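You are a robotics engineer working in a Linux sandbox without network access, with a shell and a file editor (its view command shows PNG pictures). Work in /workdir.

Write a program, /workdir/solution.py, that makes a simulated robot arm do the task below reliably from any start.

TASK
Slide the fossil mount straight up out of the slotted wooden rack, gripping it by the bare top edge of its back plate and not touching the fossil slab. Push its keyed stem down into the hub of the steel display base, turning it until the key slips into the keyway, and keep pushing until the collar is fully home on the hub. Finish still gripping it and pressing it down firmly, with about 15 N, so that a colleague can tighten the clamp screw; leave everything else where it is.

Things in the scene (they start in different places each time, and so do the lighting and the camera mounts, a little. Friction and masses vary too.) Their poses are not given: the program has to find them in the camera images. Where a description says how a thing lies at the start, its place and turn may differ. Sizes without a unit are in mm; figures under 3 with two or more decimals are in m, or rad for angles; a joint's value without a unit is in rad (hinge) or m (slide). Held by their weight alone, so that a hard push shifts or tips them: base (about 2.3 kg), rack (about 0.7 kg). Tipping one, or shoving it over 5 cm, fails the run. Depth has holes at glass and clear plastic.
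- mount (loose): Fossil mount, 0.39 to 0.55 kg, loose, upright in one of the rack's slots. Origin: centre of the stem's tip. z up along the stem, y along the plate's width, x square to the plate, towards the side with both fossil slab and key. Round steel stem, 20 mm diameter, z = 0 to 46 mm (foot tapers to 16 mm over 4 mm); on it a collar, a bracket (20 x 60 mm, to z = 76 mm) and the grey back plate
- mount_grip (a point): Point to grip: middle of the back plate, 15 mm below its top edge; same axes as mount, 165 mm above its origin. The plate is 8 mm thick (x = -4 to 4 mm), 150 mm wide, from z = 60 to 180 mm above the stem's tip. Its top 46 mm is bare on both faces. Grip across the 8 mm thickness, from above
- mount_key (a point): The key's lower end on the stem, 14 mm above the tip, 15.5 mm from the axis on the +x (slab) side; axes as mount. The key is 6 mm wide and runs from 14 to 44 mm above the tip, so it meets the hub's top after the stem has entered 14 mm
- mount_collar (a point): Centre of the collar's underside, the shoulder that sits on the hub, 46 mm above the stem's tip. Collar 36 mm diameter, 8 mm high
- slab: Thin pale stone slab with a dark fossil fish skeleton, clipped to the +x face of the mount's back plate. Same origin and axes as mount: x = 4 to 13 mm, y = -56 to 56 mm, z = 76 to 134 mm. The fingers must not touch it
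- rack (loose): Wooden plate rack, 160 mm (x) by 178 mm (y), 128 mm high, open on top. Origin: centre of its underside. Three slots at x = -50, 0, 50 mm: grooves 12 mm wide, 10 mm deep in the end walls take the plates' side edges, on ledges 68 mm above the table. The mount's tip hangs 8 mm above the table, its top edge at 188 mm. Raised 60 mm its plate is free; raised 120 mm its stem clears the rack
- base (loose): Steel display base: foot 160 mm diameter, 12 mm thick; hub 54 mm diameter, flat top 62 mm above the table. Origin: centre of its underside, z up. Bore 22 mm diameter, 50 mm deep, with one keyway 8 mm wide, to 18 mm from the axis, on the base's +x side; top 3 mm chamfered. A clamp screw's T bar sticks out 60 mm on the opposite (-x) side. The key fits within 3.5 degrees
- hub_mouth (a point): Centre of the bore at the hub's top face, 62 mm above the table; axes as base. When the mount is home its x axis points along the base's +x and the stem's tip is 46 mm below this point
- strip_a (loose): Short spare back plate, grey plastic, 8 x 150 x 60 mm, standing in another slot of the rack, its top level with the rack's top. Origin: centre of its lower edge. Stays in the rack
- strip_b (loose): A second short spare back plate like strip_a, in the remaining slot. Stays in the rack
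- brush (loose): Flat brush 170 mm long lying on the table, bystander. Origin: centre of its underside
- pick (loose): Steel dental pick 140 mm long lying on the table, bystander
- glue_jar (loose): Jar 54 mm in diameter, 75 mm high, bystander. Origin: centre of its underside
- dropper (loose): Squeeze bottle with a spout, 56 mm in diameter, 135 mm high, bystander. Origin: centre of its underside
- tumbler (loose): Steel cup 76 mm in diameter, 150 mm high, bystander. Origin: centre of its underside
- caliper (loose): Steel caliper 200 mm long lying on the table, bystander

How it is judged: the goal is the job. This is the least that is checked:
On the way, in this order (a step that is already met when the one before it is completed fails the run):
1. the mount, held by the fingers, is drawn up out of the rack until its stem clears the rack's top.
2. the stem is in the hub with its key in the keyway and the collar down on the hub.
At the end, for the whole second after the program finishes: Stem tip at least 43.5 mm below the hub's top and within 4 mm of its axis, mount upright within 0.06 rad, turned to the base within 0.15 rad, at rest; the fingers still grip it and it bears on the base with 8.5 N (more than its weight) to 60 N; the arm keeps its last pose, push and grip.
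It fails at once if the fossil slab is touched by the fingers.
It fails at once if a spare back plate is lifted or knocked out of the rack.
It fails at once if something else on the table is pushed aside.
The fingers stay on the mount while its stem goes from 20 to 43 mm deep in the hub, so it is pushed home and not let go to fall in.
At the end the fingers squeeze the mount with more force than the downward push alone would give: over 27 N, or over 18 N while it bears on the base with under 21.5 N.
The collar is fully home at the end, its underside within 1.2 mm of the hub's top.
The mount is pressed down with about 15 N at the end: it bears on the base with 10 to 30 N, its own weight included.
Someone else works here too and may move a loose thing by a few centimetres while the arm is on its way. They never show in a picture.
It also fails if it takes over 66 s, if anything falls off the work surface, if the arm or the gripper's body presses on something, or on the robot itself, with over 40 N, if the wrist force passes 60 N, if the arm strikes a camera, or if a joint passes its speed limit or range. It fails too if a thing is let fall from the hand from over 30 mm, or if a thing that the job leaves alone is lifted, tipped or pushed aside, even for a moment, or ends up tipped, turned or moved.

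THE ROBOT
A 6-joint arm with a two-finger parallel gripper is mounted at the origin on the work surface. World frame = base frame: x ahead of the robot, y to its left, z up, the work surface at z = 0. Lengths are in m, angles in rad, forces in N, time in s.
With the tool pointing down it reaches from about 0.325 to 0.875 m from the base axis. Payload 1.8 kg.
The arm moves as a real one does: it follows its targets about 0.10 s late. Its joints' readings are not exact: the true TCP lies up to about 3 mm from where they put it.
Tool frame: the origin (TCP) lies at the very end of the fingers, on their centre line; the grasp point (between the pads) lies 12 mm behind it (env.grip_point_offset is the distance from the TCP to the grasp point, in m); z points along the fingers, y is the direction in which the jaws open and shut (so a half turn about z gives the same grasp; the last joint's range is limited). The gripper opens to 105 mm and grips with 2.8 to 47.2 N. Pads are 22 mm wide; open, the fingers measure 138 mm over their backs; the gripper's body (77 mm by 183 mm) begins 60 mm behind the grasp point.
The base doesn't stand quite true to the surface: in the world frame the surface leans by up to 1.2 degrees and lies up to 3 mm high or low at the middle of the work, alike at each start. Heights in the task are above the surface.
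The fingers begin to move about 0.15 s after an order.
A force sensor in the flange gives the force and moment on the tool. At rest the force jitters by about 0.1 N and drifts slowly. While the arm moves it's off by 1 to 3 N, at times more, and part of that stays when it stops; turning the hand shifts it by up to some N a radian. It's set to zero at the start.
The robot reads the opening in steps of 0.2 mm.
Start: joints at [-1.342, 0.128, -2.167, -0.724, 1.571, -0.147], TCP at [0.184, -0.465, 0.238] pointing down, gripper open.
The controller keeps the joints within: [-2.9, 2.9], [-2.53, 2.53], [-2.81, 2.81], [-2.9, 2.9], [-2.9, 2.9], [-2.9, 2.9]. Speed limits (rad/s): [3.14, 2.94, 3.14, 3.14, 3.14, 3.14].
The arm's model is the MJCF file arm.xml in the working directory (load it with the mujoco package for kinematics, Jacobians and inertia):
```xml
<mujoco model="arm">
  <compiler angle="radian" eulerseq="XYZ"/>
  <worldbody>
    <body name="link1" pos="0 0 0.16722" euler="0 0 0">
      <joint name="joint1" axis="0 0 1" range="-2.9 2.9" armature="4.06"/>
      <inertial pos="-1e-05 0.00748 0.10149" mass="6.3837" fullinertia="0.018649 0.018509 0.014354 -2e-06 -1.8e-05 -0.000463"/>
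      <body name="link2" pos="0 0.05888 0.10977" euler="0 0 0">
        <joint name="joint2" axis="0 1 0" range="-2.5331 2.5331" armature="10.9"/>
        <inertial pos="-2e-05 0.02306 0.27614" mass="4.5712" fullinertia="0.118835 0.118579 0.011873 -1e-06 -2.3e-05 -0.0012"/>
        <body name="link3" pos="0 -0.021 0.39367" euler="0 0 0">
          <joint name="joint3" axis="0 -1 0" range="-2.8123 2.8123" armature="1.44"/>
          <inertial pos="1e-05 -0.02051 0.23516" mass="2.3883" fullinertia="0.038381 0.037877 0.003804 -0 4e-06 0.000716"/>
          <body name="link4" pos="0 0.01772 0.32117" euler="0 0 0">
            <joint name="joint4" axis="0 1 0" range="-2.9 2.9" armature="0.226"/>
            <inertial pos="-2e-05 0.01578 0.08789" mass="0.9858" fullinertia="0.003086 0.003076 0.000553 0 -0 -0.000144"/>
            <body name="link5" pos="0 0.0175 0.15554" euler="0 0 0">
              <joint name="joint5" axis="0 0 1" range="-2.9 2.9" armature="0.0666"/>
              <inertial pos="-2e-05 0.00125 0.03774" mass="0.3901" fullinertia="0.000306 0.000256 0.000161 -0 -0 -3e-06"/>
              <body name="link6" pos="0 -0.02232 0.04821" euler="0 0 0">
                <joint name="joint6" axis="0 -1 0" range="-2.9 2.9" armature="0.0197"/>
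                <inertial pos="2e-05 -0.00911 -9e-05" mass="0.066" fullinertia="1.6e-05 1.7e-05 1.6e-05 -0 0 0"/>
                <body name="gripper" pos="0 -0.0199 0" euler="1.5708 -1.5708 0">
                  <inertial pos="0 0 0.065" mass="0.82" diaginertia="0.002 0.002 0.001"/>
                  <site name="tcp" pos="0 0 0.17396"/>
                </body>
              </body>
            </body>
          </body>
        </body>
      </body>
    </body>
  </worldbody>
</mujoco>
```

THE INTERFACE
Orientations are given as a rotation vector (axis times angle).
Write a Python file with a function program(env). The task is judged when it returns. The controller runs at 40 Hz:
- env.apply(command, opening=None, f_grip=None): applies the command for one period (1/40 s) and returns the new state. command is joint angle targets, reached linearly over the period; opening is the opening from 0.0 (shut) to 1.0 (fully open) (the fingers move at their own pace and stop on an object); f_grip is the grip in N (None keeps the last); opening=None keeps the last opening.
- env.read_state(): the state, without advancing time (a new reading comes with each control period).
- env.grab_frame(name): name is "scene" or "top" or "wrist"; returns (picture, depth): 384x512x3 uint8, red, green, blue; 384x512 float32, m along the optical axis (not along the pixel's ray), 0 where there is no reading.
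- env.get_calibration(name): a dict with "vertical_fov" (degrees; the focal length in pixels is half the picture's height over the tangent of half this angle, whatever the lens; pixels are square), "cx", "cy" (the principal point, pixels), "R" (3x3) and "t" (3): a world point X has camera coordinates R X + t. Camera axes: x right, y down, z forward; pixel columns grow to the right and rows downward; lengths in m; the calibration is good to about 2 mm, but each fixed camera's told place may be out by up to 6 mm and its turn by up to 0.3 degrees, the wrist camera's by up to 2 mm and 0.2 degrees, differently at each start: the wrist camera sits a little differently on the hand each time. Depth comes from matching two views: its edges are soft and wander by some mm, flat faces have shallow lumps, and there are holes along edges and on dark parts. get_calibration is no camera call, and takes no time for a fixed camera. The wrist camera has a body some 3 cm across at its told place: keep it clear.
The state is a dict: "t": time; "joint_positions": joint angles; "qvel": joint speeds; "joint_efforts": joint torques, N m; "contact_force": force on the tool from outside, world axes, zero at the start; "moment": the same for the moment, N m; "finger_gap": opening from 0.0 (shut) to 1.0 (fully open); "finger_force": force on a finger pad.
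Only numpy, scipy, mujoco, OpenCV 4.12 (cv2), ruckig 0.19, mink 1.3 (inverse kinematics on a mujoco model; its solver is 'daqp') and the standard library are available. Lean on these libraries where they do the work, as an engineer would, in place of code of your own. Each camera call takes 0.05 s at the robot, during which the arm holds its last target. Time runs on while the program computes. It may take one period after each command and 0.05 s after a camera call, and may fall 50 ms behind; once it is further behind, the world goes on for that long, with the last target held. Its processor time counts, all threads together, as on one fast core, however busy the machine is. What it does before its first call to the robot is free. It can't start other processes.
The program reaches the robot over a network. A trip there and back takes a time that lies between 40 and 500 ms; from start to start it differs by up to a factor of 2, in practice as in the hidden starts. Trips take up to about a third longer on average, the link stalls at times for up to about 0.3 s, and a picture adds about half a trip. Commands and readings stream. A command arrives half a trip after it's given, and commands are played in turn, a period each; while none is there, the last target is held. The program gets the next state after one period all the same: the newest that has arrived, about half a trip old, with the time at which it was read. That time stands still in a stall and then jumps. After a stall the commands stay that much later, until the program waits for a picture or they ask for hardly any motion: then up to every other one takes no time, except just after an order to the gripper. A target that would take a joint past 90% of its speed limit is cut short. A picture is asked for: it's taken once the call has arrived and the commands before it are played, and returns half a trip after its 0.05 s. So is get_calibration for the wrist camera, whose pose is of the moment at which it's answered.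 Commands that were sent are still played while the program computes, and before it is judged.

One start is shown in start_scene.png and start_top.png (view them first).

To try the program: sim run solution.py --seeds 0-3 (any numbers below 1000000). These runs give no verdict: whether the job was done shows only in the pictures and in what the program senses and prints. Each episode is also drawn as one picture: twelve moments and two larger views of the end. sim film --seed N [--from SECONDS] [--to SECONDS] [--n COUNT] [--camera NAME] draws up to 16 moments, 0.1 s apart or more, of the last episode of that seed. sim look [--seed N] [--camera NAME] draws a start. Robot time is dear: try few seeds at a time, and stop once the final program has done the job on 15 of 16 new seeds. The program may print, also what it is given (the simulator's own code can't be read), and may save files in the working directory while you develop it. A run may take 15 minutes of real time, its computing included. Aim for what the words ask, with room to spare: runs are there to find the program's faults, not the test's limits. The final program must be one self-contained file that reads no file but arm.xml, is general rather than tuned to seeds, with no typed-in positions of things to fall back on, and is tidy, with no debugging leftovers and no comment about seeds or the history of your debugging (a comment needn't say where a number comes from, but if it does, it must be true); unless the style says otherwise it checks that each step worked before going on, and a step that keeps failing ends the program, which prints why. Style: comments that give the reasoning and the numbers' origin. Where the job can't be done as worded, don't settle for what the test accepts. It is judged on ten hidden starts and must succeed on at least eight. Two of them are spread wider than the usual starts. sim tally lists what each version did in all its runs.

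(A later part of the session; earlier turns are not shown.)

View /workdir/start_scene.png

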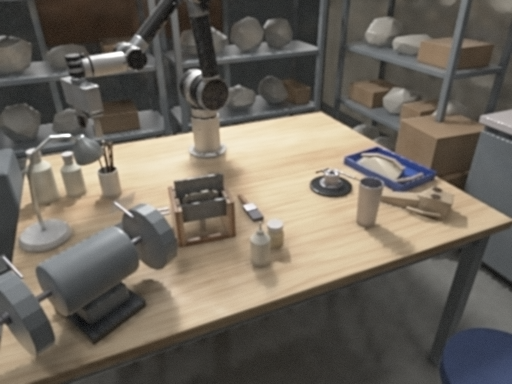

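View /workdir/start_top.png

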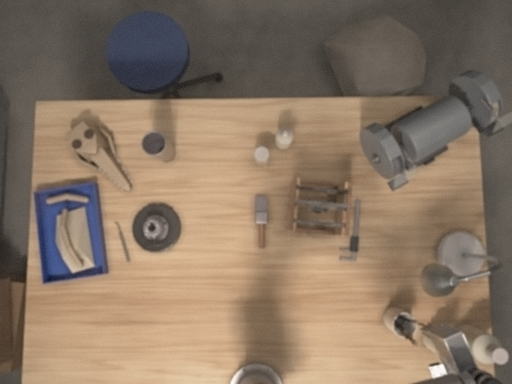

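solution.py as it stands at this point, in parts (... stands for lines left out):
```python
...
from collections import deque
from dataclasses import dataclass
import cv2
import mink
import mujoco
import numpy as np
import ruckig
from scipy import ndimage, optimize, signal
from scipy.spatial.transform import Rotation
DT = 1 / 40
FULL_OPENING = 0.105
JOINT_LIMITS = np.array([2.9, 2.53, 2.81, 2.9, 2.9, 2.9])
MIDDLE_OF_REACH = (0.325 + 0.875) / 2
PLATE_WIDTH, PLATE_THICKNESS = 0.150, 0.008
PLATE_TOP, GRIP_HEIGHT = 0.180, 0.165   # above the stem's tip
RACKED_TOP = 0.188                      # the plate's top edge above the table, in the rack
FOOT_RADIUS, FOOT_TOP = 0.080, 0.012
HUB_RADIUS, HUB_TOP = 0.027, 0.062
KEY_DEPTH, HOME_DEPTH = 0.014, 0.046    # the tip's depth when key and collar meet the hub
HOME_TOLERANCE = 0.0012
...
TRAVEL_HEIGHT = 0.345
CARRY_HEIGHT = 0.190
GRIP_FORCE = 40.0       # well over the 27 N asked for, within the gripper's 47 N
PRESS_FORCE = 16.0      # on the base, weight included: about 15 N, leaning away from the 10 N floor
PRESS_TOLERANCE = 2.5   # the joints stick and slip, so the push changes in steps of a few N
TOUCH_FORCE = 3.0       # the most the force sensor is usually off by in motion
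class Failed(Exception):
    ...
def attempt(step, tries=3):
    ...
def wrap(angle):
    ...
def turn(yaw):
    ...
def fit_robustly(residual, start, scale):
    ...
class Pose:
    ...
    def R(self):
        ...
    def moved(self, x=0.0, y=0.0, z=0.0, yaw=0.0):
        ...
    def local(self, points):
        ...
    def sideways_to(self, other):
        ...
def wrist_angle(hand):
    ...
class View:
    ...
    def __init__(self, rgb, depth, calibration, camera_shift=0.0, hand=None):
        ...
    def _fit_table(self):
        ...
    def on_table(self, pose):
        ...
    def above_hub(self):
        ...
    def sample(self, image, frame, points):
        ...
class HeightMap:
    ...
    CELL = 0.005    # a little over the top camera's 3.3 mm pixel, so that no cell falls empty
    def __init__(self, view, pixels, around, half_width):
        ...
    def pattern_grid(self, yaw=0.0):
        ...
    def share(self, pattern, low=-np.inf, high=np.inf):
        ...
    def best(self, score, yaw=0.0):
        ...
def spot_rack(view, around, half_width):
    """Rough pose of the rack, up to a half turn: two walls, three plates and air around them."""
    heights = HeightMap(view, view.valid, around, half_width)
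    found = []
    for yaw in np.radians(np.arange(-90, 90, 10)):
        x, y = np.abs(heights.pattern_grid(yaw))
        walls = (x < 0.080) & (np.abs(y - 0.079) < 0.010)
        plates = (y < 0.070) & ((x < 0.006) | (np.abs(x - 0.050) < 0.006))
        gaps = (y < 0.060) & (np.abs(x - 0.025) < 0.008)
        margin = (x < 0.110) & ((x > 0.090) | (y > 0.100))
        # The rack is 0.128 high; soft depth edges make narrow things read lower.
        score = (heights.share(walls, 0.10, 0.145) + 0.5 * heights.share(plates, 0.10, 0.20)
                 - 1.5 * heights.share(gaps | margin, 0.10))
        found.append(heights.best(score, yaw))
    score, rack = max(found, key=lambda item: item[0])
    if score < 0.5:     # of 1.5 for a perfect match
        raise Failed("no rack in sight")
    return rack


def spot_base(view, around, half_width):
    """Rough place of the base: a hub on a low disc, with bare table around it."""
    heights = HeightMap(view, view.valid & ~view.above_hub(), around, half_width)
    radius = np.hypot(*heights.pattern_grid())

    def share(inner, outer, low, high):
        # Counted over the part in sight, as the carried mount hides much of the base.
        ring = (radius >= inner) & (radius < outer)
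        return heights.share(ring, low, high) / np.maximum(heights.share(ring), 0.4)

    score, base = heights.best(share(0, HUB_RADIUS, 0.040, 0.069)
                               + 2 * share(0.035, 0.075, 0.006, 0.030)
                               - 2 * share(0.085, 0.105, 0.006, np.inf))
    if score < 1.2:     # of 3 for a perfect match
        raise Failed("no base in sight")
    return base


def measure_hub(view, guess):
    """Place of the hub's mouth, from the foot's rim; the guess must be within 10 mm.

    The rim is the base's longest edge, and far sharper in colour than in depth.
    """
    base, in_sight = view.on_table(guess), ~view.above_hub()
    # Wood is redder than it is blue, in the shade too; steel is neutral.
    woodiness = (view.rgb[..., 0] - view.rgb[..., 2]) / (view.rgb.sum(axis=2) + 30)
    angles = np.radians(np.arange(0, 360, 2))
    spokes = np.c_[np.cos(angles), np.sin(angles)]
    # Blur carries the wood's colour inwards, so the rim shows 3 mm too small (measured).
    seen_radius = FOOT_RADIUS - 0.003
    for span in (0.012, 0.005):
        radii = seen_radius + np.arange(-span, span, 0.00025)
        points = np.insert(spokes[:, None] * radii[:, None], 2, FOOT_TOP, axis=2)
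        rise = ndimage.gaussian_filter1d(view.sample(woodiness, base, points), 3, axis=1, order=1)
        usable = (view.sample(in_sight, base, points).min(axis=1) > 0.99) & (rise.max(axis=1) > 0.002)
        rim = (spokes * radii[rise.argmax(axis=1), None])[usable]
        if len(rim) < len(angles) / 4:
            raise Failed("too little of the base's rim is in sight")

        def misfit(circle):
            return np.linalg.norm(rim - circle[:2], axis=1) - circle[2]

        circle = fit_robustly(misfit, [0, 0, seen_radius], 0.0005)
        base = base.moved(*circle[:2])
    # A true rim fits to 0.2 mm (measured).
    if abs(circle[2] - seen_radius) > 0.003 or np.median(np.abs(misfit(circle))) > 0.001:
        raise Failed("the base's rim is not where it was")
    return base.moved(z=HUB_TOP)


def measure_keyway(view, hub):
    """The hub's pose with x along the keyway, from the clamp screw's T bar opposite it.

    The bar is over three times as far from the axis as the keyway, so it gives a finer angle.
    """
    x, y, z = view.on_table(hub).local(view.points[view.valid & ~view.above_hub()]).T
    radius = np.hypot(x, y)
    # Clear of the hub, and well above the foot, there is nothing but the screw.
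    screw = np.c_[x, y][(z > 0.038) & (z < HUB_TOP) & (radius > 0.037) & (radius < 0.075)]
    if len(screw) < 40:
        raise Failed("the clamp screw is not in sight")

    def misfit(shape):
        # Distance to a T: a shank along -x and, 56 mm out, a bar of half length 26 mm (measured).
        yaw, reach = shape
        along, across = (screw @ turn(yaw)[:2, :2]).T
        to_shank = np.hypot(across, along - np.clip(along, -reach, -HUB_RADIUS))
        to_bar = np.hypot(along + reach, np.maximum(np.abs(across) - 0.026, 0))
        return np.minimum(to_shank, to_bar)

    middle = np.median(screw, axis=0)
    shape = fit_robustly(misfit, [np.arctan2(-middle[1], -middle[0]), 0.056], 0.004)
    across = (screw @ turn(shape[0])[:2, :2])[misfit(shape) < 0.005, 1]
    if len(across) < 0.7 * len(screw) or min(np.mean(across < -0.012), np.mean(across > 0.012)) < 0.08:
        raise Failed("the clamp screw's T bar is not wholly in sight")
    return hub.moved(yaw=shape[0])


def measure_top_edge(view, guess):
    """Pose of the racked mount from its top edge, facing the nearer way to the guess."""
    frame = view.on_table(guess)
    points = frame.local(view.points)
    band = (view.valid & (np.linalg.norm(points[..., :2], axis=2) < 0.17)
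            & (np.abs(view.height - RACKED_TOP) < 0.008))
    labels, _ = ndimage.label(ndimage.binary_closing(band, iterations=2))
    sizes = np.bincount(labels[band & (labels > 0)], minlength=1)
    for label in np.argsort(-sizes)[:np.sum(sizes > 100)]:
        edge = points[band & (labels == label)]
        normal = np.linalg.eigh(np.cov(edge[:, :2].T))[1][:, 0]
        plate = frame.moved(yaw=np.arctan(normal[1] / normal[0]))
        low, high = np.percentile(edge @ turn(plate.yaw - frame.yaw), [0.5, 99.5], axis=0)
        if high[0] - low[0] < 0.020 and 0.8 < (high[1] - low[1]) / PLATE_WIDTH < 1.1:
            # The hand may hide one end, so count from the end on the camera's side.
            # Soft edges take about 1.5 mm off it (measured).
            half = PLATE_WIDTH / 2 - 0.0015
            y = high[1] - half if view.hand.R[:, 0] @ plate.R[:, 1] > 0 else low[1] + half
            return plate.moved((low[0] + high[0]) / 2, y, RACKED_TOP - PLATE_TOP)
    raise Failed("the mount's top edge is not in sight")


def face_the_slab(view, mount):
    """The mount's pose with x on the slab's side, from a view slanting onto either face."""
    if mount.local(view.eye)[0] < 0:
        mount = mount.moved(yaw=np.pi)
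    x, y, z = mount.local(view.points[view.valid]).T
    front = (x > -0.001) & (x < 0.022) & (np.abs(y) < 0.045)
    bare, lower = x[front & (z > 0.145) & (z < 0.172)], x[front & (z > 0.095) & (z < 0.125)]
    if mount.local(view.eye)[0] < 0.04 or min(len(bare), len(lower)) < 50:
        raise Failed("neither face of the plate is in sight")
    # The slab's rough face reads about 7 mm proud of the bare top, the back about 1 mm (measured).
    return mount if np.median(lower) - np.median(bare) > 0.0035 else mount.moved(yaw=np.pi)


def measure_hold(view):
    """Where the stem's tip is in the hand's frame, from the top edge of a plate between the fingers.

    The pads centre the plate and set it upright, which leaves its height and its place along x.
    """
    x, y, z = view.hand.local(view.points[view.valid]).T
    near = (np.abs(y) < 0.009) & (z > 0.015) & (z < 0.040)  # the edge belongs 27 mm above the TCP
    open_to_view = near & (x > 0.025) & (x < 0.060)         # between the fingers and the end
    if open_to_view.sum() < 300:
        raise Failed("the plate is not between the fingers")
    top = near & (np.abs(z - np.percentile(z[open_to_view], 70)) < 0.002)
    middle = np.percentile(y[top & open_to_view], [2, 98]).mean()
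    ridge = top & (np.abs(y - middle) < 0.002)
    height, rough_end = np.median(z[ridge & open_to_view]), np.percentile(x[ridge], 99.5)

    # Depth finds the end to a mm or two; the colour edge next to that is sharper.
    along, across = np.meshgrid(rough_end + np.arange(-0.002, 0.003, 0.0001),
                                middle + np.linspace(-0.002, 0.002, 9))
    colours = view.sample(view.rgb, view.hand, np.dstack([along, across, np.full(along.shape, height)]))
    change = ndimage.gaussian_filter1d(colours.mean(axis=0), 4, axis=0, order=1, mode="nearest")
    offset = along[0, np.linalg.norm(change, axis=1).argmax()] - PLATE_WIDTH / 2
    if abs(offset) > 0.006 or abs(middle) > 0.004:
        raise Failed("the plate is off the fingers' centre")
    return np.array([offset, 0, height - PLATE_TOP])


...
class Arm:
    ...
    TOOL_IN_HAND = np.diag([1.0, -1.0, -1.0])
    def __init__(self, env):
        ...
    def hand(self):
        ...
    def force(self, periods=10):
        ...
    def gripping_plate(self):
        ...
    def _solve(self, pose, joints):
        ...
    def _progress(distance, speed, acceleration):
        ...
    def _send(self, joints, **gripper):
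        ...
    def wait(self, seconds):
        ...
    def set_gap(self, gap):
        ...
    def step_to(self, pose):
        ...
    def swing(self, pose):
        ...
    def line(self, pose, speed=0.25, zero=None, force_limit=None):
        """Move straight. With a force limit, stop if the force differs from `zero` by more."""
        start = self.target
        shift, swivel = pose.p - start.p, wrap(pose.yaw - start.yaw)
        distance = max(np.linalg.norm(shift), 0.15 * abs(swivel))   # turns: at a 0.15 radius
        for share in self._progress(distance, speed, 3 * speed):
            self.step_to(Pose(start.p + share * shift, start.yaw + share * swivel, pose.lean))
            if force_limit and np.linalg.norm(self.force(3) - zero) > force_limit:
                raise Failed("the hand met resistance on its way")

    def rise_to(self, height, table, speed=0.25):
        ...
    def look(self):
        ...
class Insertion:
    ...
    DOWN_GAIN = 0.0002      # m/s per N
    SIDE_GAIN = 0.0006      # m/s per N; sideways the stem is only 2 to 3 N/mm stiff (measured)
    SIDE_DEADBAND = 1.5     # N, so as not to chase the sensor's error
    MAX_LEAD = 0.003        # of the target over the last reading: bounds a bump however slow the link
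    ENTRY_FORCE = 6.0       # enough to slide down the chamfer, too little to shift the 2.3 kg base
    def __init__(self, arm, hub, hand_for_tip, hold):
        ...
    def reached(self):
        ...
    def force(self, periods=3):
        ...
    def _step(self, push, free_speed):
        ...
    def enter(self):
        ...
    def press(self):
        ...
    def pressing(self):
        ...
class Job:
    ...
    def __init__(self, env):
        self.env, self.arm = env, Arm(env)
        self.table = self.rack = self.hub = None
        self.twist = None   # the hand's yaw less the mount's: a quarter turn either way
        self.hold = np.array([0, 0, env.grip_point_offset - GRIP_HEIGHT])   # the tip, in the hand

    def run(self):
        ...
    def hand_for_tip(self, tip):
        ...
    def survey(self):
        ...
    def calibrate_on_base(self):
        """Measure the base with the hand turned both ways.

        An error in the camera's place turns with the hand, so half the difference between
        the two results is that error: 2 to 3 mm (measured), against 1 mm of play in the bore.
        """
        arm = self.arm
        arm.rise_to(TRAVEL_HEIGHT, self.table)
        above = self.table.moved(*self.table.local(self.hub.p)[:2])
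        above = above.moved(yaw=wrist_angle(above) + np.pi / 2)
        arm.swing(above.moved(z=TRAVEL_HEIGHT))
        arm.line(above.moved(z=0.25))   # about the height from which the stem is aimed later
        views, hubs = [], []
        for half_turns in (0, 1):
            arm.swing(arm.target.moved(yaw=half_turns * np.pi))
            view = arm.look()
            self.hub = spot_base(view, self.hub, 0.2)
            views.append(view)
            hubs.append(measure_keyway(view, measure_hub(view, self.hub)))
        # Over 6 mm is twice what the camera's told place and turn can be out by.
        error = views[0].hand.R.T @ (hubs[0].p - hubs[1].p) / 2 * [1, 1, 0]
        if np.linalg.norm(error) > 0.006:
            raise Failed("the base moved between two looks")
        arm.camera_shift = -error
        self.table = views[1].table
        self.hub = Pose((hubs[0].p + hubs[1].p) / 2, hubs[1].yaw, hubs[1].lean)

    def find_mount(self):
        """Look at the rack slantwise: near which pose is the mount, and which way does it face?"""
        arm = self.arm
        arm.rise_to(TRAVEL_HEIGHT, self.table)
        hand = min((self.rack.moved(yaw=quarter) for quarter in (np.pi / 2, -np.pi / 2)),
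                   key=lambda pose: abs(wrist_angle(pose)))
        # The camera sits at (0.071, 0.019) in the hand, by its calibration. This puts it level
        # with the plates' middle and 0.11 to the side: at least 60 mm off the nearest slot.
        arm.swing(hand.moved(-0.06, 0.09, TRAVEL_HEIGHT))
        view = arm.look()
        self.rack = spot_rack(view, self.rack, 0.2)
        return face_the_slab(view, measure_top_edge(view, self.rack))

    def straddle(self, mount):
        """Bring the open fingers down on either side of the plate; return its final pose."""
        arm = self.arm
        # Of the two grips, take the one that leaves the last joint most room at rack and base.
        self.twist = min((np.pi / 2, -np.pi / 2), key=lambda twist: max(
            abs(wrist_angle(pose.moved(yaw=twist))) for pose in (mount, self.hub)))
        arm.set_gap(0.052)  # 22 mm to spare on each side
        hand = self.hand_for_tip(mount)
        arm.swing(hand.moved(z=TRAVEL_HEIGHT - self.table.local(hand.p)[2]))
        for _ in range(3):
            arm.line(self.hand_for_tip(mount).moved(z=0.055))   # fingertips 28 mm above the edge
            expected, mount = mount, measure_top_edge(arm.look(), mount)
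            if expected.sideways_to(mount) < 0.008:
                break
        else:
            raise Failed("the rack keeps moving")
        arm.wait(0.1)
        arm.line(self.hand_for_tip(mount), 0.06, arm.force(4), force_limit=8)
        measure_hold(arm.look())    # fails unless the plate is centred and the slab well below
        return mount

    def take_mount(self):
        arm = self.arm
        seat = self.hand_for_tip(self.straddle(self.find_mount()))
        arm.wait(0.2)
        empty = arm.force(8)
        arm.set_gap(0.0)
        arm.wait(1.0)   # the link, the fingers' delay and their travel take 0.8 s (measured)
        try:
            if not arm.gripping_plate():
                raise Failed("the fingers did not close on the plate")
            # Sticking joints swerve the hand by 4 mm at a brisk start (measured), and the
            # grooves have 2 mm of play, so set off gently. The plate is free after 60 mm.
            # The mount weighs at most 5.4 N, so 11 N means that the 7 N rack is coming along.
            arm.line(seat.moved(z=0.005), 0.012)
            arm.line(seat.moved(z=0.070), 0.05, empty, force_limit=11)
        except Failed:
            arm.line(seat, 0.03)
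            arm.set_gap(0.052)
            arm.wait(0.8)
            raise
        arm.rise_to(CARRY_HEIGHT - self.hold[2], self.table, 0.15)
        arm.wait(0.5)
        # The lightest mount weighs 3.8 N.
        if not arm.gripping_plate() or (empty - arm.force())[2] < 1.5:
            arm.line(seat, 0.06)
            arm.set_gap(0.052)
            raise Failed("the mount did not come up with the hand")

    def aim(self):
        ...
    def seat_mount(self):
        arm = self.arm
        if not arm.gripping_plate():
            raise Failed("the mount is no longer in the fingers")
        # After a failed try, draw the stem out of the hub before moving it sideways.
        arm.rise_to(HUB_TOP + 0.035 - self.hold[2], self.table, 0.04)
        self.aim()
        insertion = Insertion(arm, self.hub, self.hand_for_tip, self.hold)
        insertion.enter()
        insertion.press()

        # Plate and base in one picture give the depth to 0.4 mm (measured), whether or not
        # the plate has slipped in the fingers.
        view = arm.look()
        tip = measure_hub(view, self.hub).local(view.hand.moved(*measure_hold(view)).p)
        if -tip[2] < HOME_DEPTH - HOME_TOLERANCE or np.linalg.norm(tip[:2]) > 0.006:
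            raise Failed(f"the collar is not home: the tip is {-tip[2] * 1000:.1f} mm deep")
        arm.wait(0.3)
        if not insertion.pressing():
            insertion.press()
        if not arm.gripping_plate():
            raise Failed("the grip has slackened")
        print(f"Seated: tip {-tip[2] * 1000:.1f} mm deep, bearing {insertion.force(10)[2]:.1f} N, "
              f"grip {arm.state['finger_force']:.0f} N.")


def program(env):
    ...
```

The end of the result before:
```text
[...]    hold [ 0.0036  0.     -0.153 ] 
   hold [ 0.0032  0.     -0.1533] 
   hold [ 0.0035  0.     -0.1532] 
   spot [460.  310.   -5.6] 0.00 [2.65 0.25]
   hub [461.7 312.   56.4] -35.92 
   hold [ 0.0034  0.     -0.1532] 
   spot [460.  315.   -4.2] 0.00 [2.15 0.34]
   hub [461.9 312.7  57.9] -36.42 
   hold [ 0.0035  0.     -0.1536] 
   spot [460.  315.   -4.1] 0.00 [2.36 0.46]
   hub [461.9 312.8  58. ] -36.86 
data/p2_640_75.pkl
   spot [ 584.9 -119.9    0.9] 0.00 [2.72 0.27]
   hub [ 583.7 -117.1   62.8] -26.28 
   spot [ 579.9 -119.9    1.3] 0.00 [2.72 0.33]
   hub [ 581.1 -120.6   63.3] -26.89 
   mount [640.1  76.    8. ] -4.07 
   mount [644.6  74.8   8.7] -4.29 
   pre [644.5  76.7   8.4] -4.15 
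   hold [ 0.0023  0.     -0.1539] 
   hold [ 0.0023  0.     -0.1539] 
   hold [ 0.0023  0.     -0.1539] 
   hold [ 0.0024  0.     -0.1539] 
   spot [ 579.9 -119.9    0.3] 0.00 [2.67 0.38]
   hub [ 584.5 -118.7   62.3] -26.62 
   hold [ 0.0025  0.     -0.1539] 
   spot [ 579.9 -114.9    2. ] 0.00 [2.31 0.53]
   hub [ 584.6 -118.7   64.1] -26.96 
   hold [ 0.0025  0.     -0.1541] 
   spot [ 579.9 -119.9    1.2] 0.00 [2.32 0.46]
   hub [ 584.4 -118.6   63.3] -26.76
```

```bash
cd /workdir; python - <<'E'
s=open('solution.py').read()
def rep(a,b):
    global s
    assert s.count(a)==1,a
    s=s.replace(a,b)
rep("if score < 0.5:     # of 1.5 for a perfect match","if score < 0.65:    # the rack scores about 1.0, other things under 0.5 (measured)")
rep("if score < 1.2:     # of 3 for a perfect match","if score < 1.6:     # the base scores over 2.1, other things under 1.4 (measured)")
rep('''With a force limit, stop if the force differs from `zero` by more."""''','''With a force limit, stop if more than that, from `zero`, opposes the move."""''')
rep("np.linalg.norm(self.force(3) - zero) > force_limit","(zero - self.force(3)) @ shift / distance > force_limit")
rep('''        arm.wait(0.5)
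        # The lightest mount weighs 3.8 N.
        if not arm.gripping_plate() or (empty - arm.force())[2] < 1.5:
            arm.line(seat, 0.06)
            arm.set_gap(0.052)
            raise Failed("the mount did not come up with the hand")
''','')
open('solution.py','w').write(s)
E
cat > hooks.py <<'E'

# ---- test hooks
import pickle, time as _time
_LOG=[];_PICS=[];_OUT=[]
def _S(p): return f'{(p.p*1000).round(1)} {np.degrees(wrap(p.yaw)):.1f}'
_send=Arm._send
def _s(self,j,**k):
    _send(self,j,**k); _LOG.append(('',j,self.state,None))
Arm._send=_s
_vi=View.__init__
def _v(self,rgb,depth,c,camera_shift=0.,hand=None):
    _PICS.append((_T(),rgb,depth,c,camera_shift,None if hand is None else (hand.p,hand.R))); _vi(self,rgb,depth,c,camera_shift,hand)
View.__init__=_v
def _T(): return _LOG[-1][2]['t'] if _LOG else 0
def _wrapf(name):
    f=globals()[name]
    def g(*a,**k):
        r=f(*a,**k); _OUT.append(f'{_T():5.1f} {name} '+(_S(r) if isinstance(r,Pose) else str((r*1000).round(1)))); return r
    globals()[name]=g
for _n in ['spot_rack','measure_keyway','measure_hub','measure_top_edge','face_the_slab','measure_hold']: _wrapf(_n)
def _wrapm(name):
    f=getattr(Insertion,name)
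    def g(self):
        n=len(_LOG)
        try: return f(self)
        finally:
            F=(np.array([l[2]['contact_force'] for l in _LOG[n-1:]])-self.zero)@self.hub.R
            print(f'{_T():5.1f} {name} reached {self.reached()*1e3:.1f} cmd {self.depth*1e3:.1f} shift {(self.shift*1e3).round(1)} yaw {np.degrees(self.yaw or 0):.1f} F {self.force(8).round(1)} peak {np.abs(F).max(0).round(1)}')
    setattr(Insertion,name,g)
_wrapm('enter');_wrapm('press')
_J=[]
_ji=Job.__init__
def _j(self,env): _ji(self,env); _J.append(self)
Job.__init__=_j
_prog=program
def program(env):
    try: _prog(env)
    finally:
        J=_J[0]; name=f'{J.rack.p[0]*1000:.0f}_{J.rack.p[1]*1000:.0f}'
        print(name,'twist',J.twist,'cam',(J.arm.camera_shift*1e3).round(1),'q6 max',max(abs(l[1][5]) for l in _LOG).round(2)); print('\n'.join(o for o in _OUT if VERBOSE or 'keyway' in o or 'edge' in o or 'slab' in o or 'hold' in o))
        pickle.dump((_LOG,_PICS),open(f'data/p3_{name}.pkl','wb'))
VERBOSE=False
E
cat solution.py hooks.py > test.py; sim run test.py --seeds 0-3
```

```text
seed 0: ran (39.36 s, 0.53 s of it while the program computed)
  peaks (forces smoothed over 0.04 s; joint_speed as a share of its limit): {'wrist_N': 12.45, 'joint_speed': 0.69}
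  printed:
     30.5 enter reached 19.1 cmd 21.0 shift [0. 0.] yaw 0.0 F [ 0.4 -0.4 -0.2] peak [0.9 1.  0.9]
     37.0 press reached 47.4 cmd 49.9 shift [-0.6  0. ] yaw 0.0 F [-3.9  0.9 16.5] peak [ 4.3  1.6 16.8]
    Seated: tip 46.0 mm deep, bearing 16.5 N, grip 40 N.
    503_198 twist 1.5707963267948966 cam [-0.4  1.4  0. ] q6 max 2.11
      4.1 measure_keyway [679.6 -78.3  66.5] 18.9
      6.9 measure_keyway [676.8 -78.8  66.7] 17.4
     10.2 measure_top_edge [503.7 196.    8. ] -28.2
     10.2 face_the_slab [503.7 196.    8. ] -28.2
     12.8 measure_top_edge [503.5 196.2   6.9] -27.9
     14.9 measure_hold [  -0.3    0.  -152.1]
     23.0 measure_keyway [678.6 -78.6  66.2] 18.5
     23.0 measure_hold [-1.000e-01  0.000e+00 -1.523e+02]
     37.2 measure_hold [-1.000e-01  0.000e+00 -1.521e+02]
seed 1: ran (38.56 s, 0.42 s of it while the program computed)
  peaks (forces smoothed over 0.04 s; joint_speed as a share of its limit): {'wrist_N': 11.08, 'joint_speed': 0.69}
  printed:
     30.1 enter reached 19.0 cmd 21.3 shift [0.  0.3] yaw 0.0 F [1.2 1.9 0.7] peak [1.9 2.3 1.3]
     36.2 press reached 47.9 cmd 50.0 shift [-0.2  0.9] yaw 0.0 F [-3.4 -1.1 15.8] peak [ 3.8  2.4 16.4]
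    Seated: tip 47.3 mm deep, bearing 15.9 N, grip 40 N.
    598_-274 twist -1.5707963267948966 cam [-0.8 -0.3  0. ] q6 max 2.05
      4.5 measure_keyway [602.2 286.9  64.7] -8.0
      7.3 measure_keyway [603.4 285.7  65. ] -7.4
     10.1 measure_top_edge [ 554.7 -293.2   16.2] 21.9
     10.1 face_the_slab [ 554.7 -293.2   16.2] 21.9
     12.6 measure_top_edge [ 554.9 -293.5   14.1] 22.2
     14.8 measure_hold [  -0.3    0.  -153.7]
     22.9 measure_keyway [602.9 286.1  64.6] -8.1
     22.9 measure_hold [   0.6    0.  -153.7]
     36.5 measure_hold [   0.6    0.  -153.5]
seed 2: ran (37.45 s, 0.66 s of it while the program computed)
  peaks (forces smoothed over 0.04 s; joint_speed as a share of its limit): {'wrist_N': 12.04, 'joint_speed': 0.69}
  printed:
     29.7 enter reached 19.0 cmd 21.2 shift [0. 0.] yaw 0.0 F [-0.1  0.  -0.1] peak [0.8 0.7 1.1]
     35.2 press reached 45.5 cmd 47.8 shift [-0.3 -0. ] yaw 0.0 F [-4.1 -1.9 15.8] peak [ 4.5  2.2 16.1]
    Seated: tip 45.6 mm deep, bearing 15.9 N, grip 40 N.
    484_202 twist 1.5707963267948966 cam [0.4 1.9 0. ] q6 max 1.68
      4.0 measure_keyway [ 621.6 -264.9   65.5] -36.2
      6.7 measure_keyway [ 618.4 -262.6   65.7] -36.7
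     10.1 measure_top_edge [487.2 204.1   5.6] -12.9
     10.1 face_the_slab [487.2 204.1   5.6] -12.9
     12.7 measure_top_edge [486.  203.4   5.7] -12.8
     14.9 measure_hold [   0.6    0.  -152.5]
     22.8 measure_keyway [ 620.5 -264.2   65.4] -36.5
     22.8 measure_hold [   0.8    0.  -152.6]
     35.5 measure_hold [   0.6    0.  -152.6]
seed 3: ran (38.94 s, 0.71 s of it while the program computed)
  peaks (forces smoothed over 0.04 s; joint_speed as a share of its limit): {'wrist_N': 12.37, 'joint_speed': 0.69}; upsets: ['base was moved 25 mm at 3.9 s']
  printed:
     31.0 enter reached 19.3 cmd 20.6 shift [0. 0.] yaw 0.0 F [0.  0.  0.4] peak [0.7 0.7 1.1]
     36.6 press reached 46.7 cmd 48.3 shift [-0.4 -0.6] yaw 0.0 F [-3.3 -4.3 16.4] peak [ 3.6  4.6 16.9]
    Seated: tip 46.6 mm deep, bearing 16.4 N, grip 40 N.
    505_-270 twist 1.5707963267948966 cam [-1.3  0.9  0. ] q6 max 2.31
      4.4 measure_keyway [473.7 279.3  61.8] -28.4
      7.2 measure_keyway [473.3 276.2  62.1] -26.8
     10.0 measure_top_edge [ 457.7 -277.3   12.6] 3.1
     10.0 face_the_slab [ 457.7 -277.3   12.6] 3.1
     14.0 measure_top_edge [ 459.  -280.3   11.6] 3.0
     16.1 measure_hold [  -0.3    0.  -152.5]
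     24.2 measure_keyway [474.3 277.   61.9] -28.1
     24.2 measure_hold [-1.000e-01  0.000e+00 -1.525e+02]
     36.9 measure_hold [-1.000e-01  0.000e+00 -1.527e+02]
seed 0 drawn, picture: /workdir/pics/film_13_0.png
seed 1 drawn, picture: /workdir/pics/film_13_1.png
seed 2 drawn, picture: /workdir/pics/film_13_2.png
seed 3 drawn, picture: /workdir/pics/film_13_3.png
4 run
```

```bash
cd /workdir; cat > t6.py <<'E'
from solution import *
import pickle,glob
np.set_printoptions(linewidth=200,suppress=True)
def VV(p): return View(p[1],p[2],p[3],p[4],None if p[5] is None else Pose(p[5][0],0.,p[5][1]))
if __name__=='__main__':
  for f in sorted(glob.glob('data/p3*')):
    L,P=pickle.load(open(f,'rb')); print(f)
    for p in P[1:3]+P[-3:]:
        v=VV(p); b=measure_hub(v,spot_base(v,v.hand,.2)); x,y,z=v.on_table(b).local(v.points[v.valid&~v.above_hub()]).T; r=np.hypot(x,y)
        md=lambda m: round(1e3*np.median(z[m]),2)
        print('  ',p[0],'n',v.table.lean[:2,2].round(4),'tab',md((r>.09)&(r<.11)&(z<.005)),'foot',md((r>.05)&(r<.072)&(z<.02)),'hub',md((r>.018)&(r<.025)&(z>.055)),end=' ')
    
        try: print((b.local(v.hand.moved(*measure_hold(v)).p)*1e3).round(1), (b.local(v.hand.p)*1e3).round(1),(measure_hold(v)*1e3).round(1))
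        except Failed: print()
E
python t6.py; python plot.py data/p3_598_-274.pkl 14 38
```

View /workdir/m.png

View /workdir/pics/film_13_1.png

```text
data/p3_484_202.pkl
   3.9833 n [-0.012   0.0113] tab -0.01 foot 11.85 hub 61.81 
   6.7417 n [-0.0082  0.0106] tab -0.03 foot 11.74 hub 61.67 
   22.7917 n [-0.0118  0.0118] tab -0.01 foot 11.81 hub 61.96 [ 20.4 -13.8  36.2] [ 20.4 -14.6 188.8] [   0.8    0.  -152.6]
   24.2417 n [-0.0121  0.012 ] tab -0.04 foot 11.84 hub 61.9 [-0.7 -2.5 11.6] [ -1.   -3.  164.2] [   0.6    0.  -152.6]
   35.4583 n [-0.0122  0.0119] tab 0.01 foot 11.86 hub 61.91 [  1.9  -1.2 -45.6] [  0.8  -1.2 107. ] [   0.6    0.  -152.6]
data/p3_503_198.pkl
   4.0667 n [-0.0079  0.0103] tab -0.01 foot 12.07 hub 61.52 
   6.8667 n [-0.0129  0.01  ] tab 0.03 foot 12.03 hub 61.55 
   22.9667 n [-0.0075  0.0111] tab -0.0 foot 12.09 hub 61.7 [23.5  7.5 36.7] [ 22.7   7.4 189. ] [  -0.1    0.  -152.3]
   24.5 n [-0.0101  0.0117] tab -0.01 foot 12.17 hub 61.27 [-0.   0.9 11. ] [  0.2   0.8 163.2] [  -0.     0.  -152.2]
   37.2417 n [-0.0085  0.0112] tab -0.03 foot 12.11 hub 61.75 [  2.7  -0.5 -46. ] [  1.3  -0.1 106.1] [  -0.1    0.  -152.1]
data/p3_505_-270.pkl
   4.4417 n [-0.0095  0.0102] tab -0.07 foot 12.07 hub 61.55 
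   7.1583 n [-0.0112  0.0073] tab -0.0 foot 12.07 hub 61.6 
   24.2333 n [-0.009   0.0084] tab -0.04 foot 11.89 hub 61.56 [21.  -9.6 35.8] [ 20.8  -9.7 188.3] [  -0.1    0.  -152.5]
   25.6917 n [-0.0093  0.0083] tab -0.04 foot 12.07 hub 61.65 [ 0.9 -1.1 11.8] [  1.   -1.1 164.4] [   0.     0.  -152.5]
   36.875 n [-0.0093  0.0082] tab -0.06 foot 12.02 hub 61.71 [  1.5   0.4 -46.6] [  0.8   0.1 106.1] [  -0.1    0.  -152.7]
data/p3_598_-274.pkl
   4.4833 n [-0.0102  0.009 ] tab -0.02 foot 11.69 hub 61.28 
   7.3 n [-0.0105  0.0076] tab 0.01 foot 11.64 hub 61.22 
   22.95 n [-0.0106  0.0082] tab -0.06 foot 11.86 hub 61.6 [24.6 -3.6 34.7] [ 24.7  -3.  188.4] [   0.6    0.  -153.7]
   24.4917 n [-0.0109  0.0082] tab 0.05 foot 11.72 hub 60.99 [ 0.3 -0.1 11.8] [  0.4   0.6 165.5] [   0.7    0.  -153.7]
   36.4667 n [-0.011  0.008] tab -0.03 foot 11.75 hub 61.27 [  2.1   1.3 -47.3] [  1.4   1.6 106.3] [   0.6    0.  -153.5]
```

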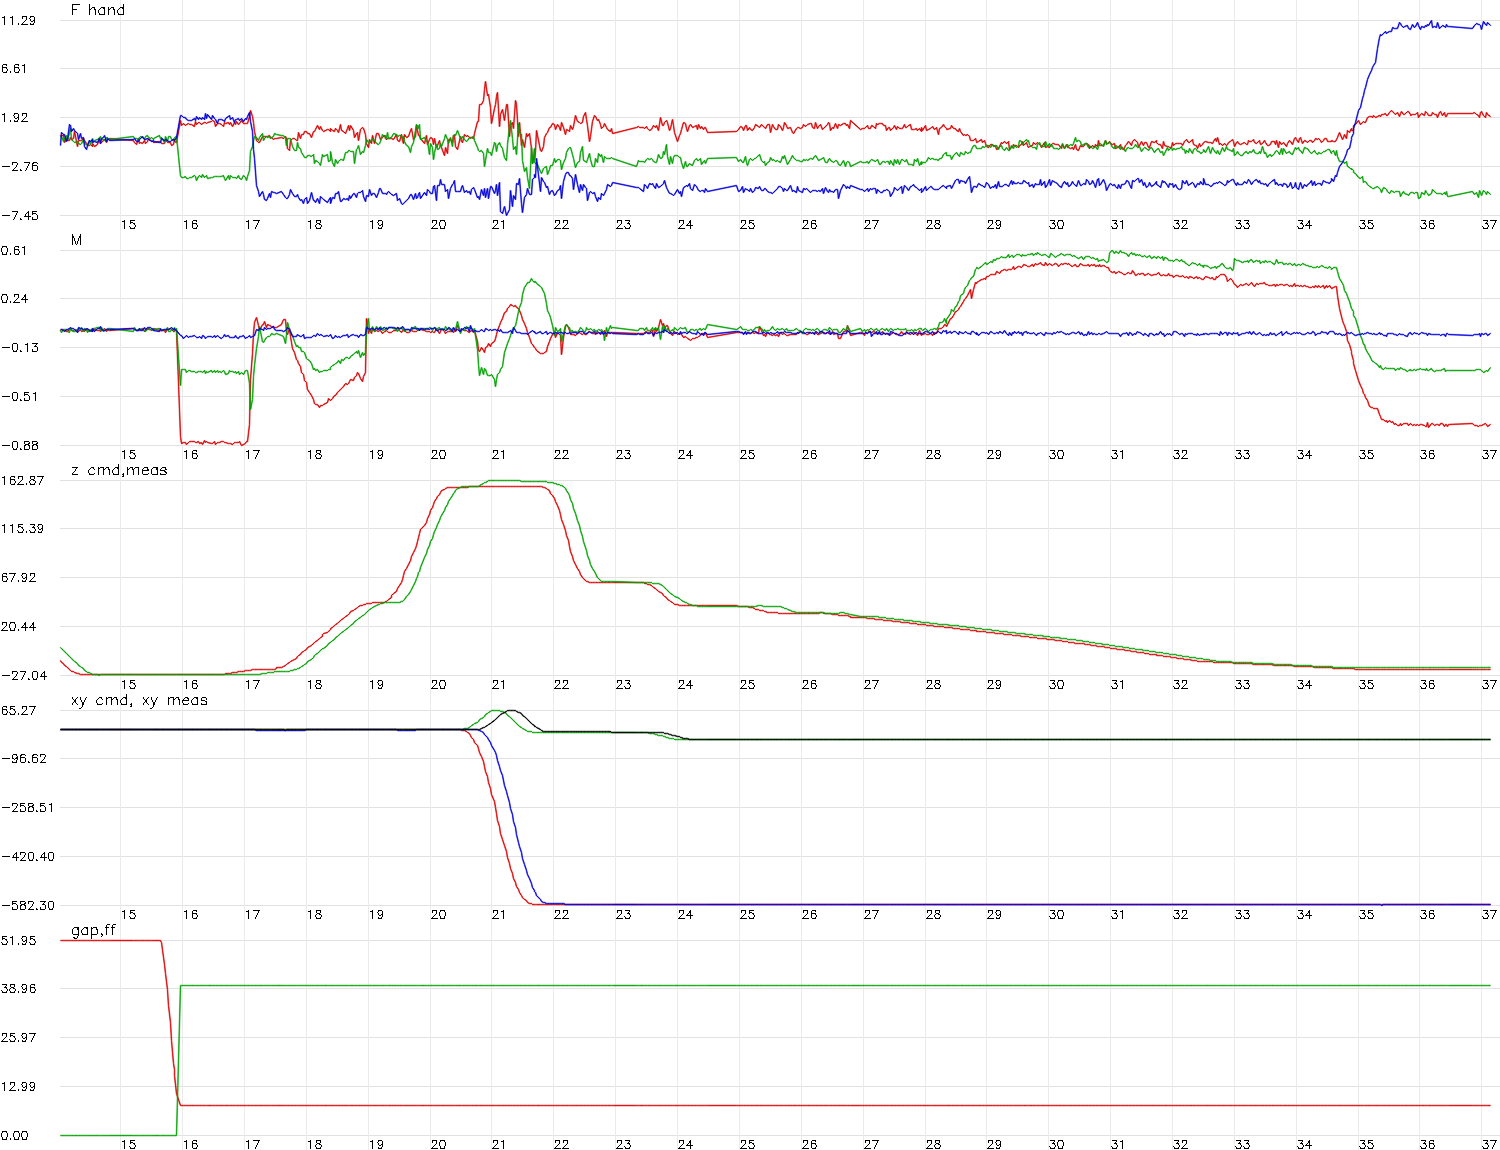

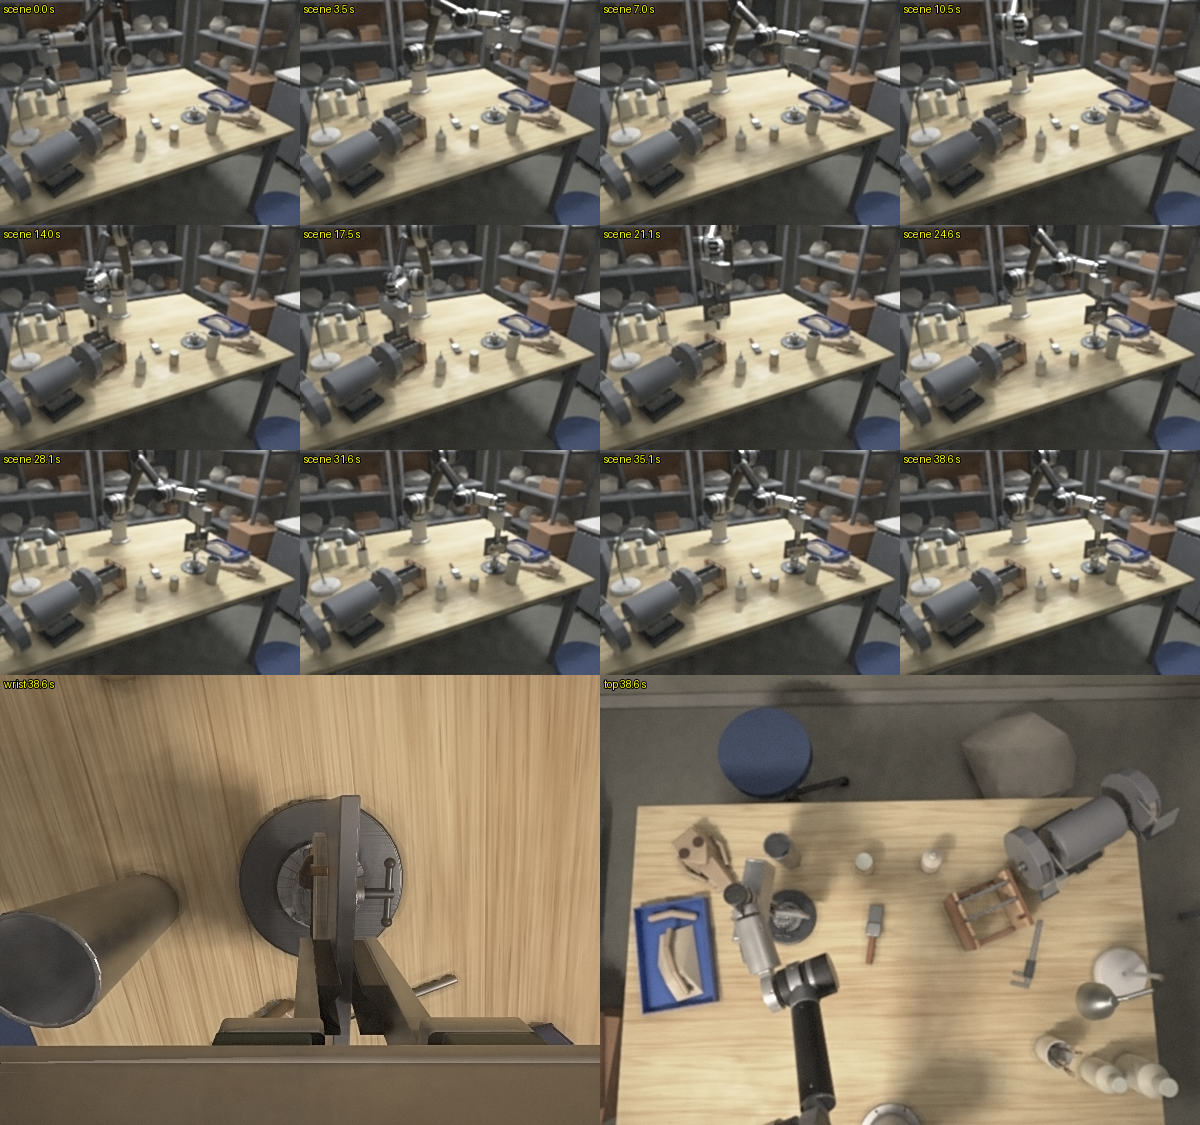

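```bash
cd /workdir; python - <<'E'
s=open('solution.py').read()
def rep(a,b):
    global s
    assert s.count(a)==1,a
    s=s.replace(a,b)
rep('''        measure_hold(arm.look())    # fails unless the plate is centred and the slab well below
''','''        view = arm.look()
        tip = view.hand.moved(*measure_hold(view))  # fails unless the plate is between the fingers
        self.height_error = view.table.local(tip.p)[2] - (RACKED_TOP - PLATE_TOP)
''')
rep('''        self.twist = None ''','''        self.height_error = None    # in the camera's reading of the mount's height above the table
        self.twist = None ''')
rep('''        # Plate and base in one picture give the depth to 0.4 mm (measured), whether or not
        # the plate has slipped in the fingers.
        view = arm.look()
        tip = measure_hub(view, self.hub).local(view.hand.moved(*measure_hold(view)).p)
''','''        # Plate and base in one picture give the depth even if the plate has slipped in the fingers.
        # The depth camera's scale puts that out by up to 1.3 mm (measured), but by just as much
        # in the rack, where the plate stood at a known height only 8 mm lower.
        view = arm.look()
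        tip = view.hand.moved(*measure_hold(view)).moved(z=-self.height_error)
        tip = measure_hub(view, self.hub).local(tip.p)
''')
open('solution.py','w').write(s)
E
cat > t7.py <<'E'
from t6 import *
for f in sorted(glob.glob('data/p3*')):
    L,P=pickle.load(open(f,'rb')); h=[]
    for p in (P[-4],P[-1]):
        v=VV(p); h.append(v.table.local(v.hand.moved(*measure_hold(v)).p)[2])
    print(f,round(62-1e3*(h[1]-h[0]+.008),2))
E
python t7.py
inj(){ cat solution.py hooks.py > $1; cat >> $1 <<E
_aim=Job.aim; _n=[0]
def aim(self):
    _aim(self)
    if _n[0]==0:
        self.hub=self.hub.moved($2,$3,yaw=np.radians($4)); self.arm.line(self.hand_for_tip(self.hub.moved(z=0.005)),0.03); self.arm.wait(.4)
    _n[0]+=1
Job.aim=aim
E
}
inj inj_a.py 0 0 -7; inj inj_b.py 0.003 0.003 6; inj inj_c.py 0.0 -0.010 0
sim run inj_a.py --seeds 7; sim run inj_b.py --seeds 8; sim run inj_c.py --seeds 9
```

```text
data/p3_484_202.pkl 46.13
data/p3_503_198.pkl 45.9
data/p3_505_-270.pkl 46.16
data/p3_598_-274.pkl 45.81
seed 7: ran (38.98 s, 0.36 s of it while the program computed)
  peaks (forces smoothed over 0.04 s; joint_speed as a share of its limit): {'wrist_N': 11.73, 'joint_speed': 0.69}
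  printed:
     31.1 enter reached 19.0 cmd 20.9 shift [0.  0.1] yaw 0.0 F [0.1 2.1 0.6] peak [0.7 2.3 2.2]
     36.6 press reached 45.8 cmd 47.7 shift [-0.6  2.3] yaw 0.0 F [-3.5 -1.2 15.6] peak [ 3.9  4.5 15.9]
    Seated: tip 45.9 mm deep, bearing 15.7 N, grip 40 N.
    625_-185 twist -1.5707963267948966 cam [-0.6  0.6  0. ] q6 max 1.71
      4.3 measure_keyway [459.9 187.2  59.2] 25.0
      7.0 measure_keyway [459.2 185.6  60.9] 26.3
      9.8 measure_top_edge [ 577.7 -179.6   11.1] -4.2
      9.8 face_the_slab [ 577.7 -179.6   11.1] -4.2
     12.5 measure_top_edge [ 579.7 -181.4   11.5] -4.2
     14.7 measure_hold [-1.000e-01  0.000e+00 -1.531e+02]
     22.6 measure_keyway [459.9 185.7  60.9] 26.1
     22.6 measure_hold [  -0.7    0.  -153.1]
     36.9 measure_hold [  -0.6    0.  -153. ]
seed 7 drawn, picture: /workdir/pics/film_14_7.png
1 run
seed 8: ran (40.18 s, 0.38 s of it while the program computed)
  peaks (forces smoothed over 0.04 s; joint_speed as a share of its limit): {'wrist_N': 13.26, 'joint_speed': 0.69}
  printed:
     31.8 enter reached 19.1 cmd 20.4 shift [-1.3 -2.7] yaw 1.4 F [-1.5 -3.   2.9] peak [3.7 4.8 4.7]
     37.8 press reached 47.2 cmd 49.0 shift [-3.1 -4. ] yaw 1.4 F [-4.7  2.1 17.5] peak [ 5.3  4.4 17.8]
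    Seated: tip 45.7 mm deep, bearing 17.6 N, grip 40 N.
    540_160 twist 1.5707963267948966 cam [-1.5  0.6  0. ] q6 max 1.92
      3.8 measure_keyway [ 608.4 -177.5   67.5] -10.0
      6.5 measure_keyway [ 606.4 -180.1   68.1] -11.0
     10.1 measure_top_edge [590.1 162.7  11.1] 0.8
     10.1 face_the_slab [590.1 162.7  11.1] 0.8
     12.8 measure_top_edge [589.2 164.8  10. ] 1.0
     15.1 measure_hold [   0.7    0.  -153.9]
     22.9 measure_keyway [ 608.1 -180.6   67.4] -10.6
     22.9 measure_hold [  -0.3    0.  -153.9]
     38.1 measure_hold [  -0.3    0.  -153.7]
seed 8 drawn, picture: /workdir/pics/film_15_8.png
1 run
seed 9: ran (48.83 s, 0.34 s of it while the program computed)
  peaks (forces smoothed over 0.04 s; joint_speed as a share of its limit): {'wrist_N': 11.79, 'joint_speed': 0.69}
  printed:
     31.1 enter reached 1.5 cmd 0.2 shift [-0.7  0. ] yaw 0.0 F [-1.9  1.  12.5] peak [ 2.4  1.5 13.1]
    seat_mount: the stem does not find the bore
     40.4 enter reached 19.2 cmd 20.9 shift [0.  0.4] yaw 0.0 F [0.8 2.4 0.4] peak [1.5 2.7 1.1]
     46.4 press reached 47.6 cmd 49.8 shift [-0.2  1.3] yaw 0.0 F [-3.3  1.6 15.4] peak [ 3.5  3.1 15.7]
    Seated: tip 46.2 mm deep, bearing 15.6 N, grip 40 N.
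    545_-222 twist -1.5707963267948966 cam [-1.9  2.   0. ] q6 max 1.68
      4.2 measure_keyway [603.1 117.1  65.7] 34.3
      6.9 measure_keyway [599.8 112.6  66. ] 32.9
      9.5 measure_top_edge [ 496.9 -224.9   14.4] 3.8
      9.5 face_the_slab [ 496.9 -224.9   14.4] 3.8
     12.1 measure_top_edge [ 497.  -225.8   13.4] 4.0
     14.4 measure_hold [   0.    0. -154.]
     22.3 measure_keyway [601.4 115.   65.5] 33.0
     22.3 measure_hold [  -0.9    0.  -154. ]
     33.4 measure_keyway [602. 115.  66.] 33.0
     33.4 measure_hold [  -0.9    0.  -154.2]
     46.7 measure_hold [  -0.9    0.  -154.3]
seed 9 drawn, picture: /workdir/pics/film_16_9.png
1 run
```

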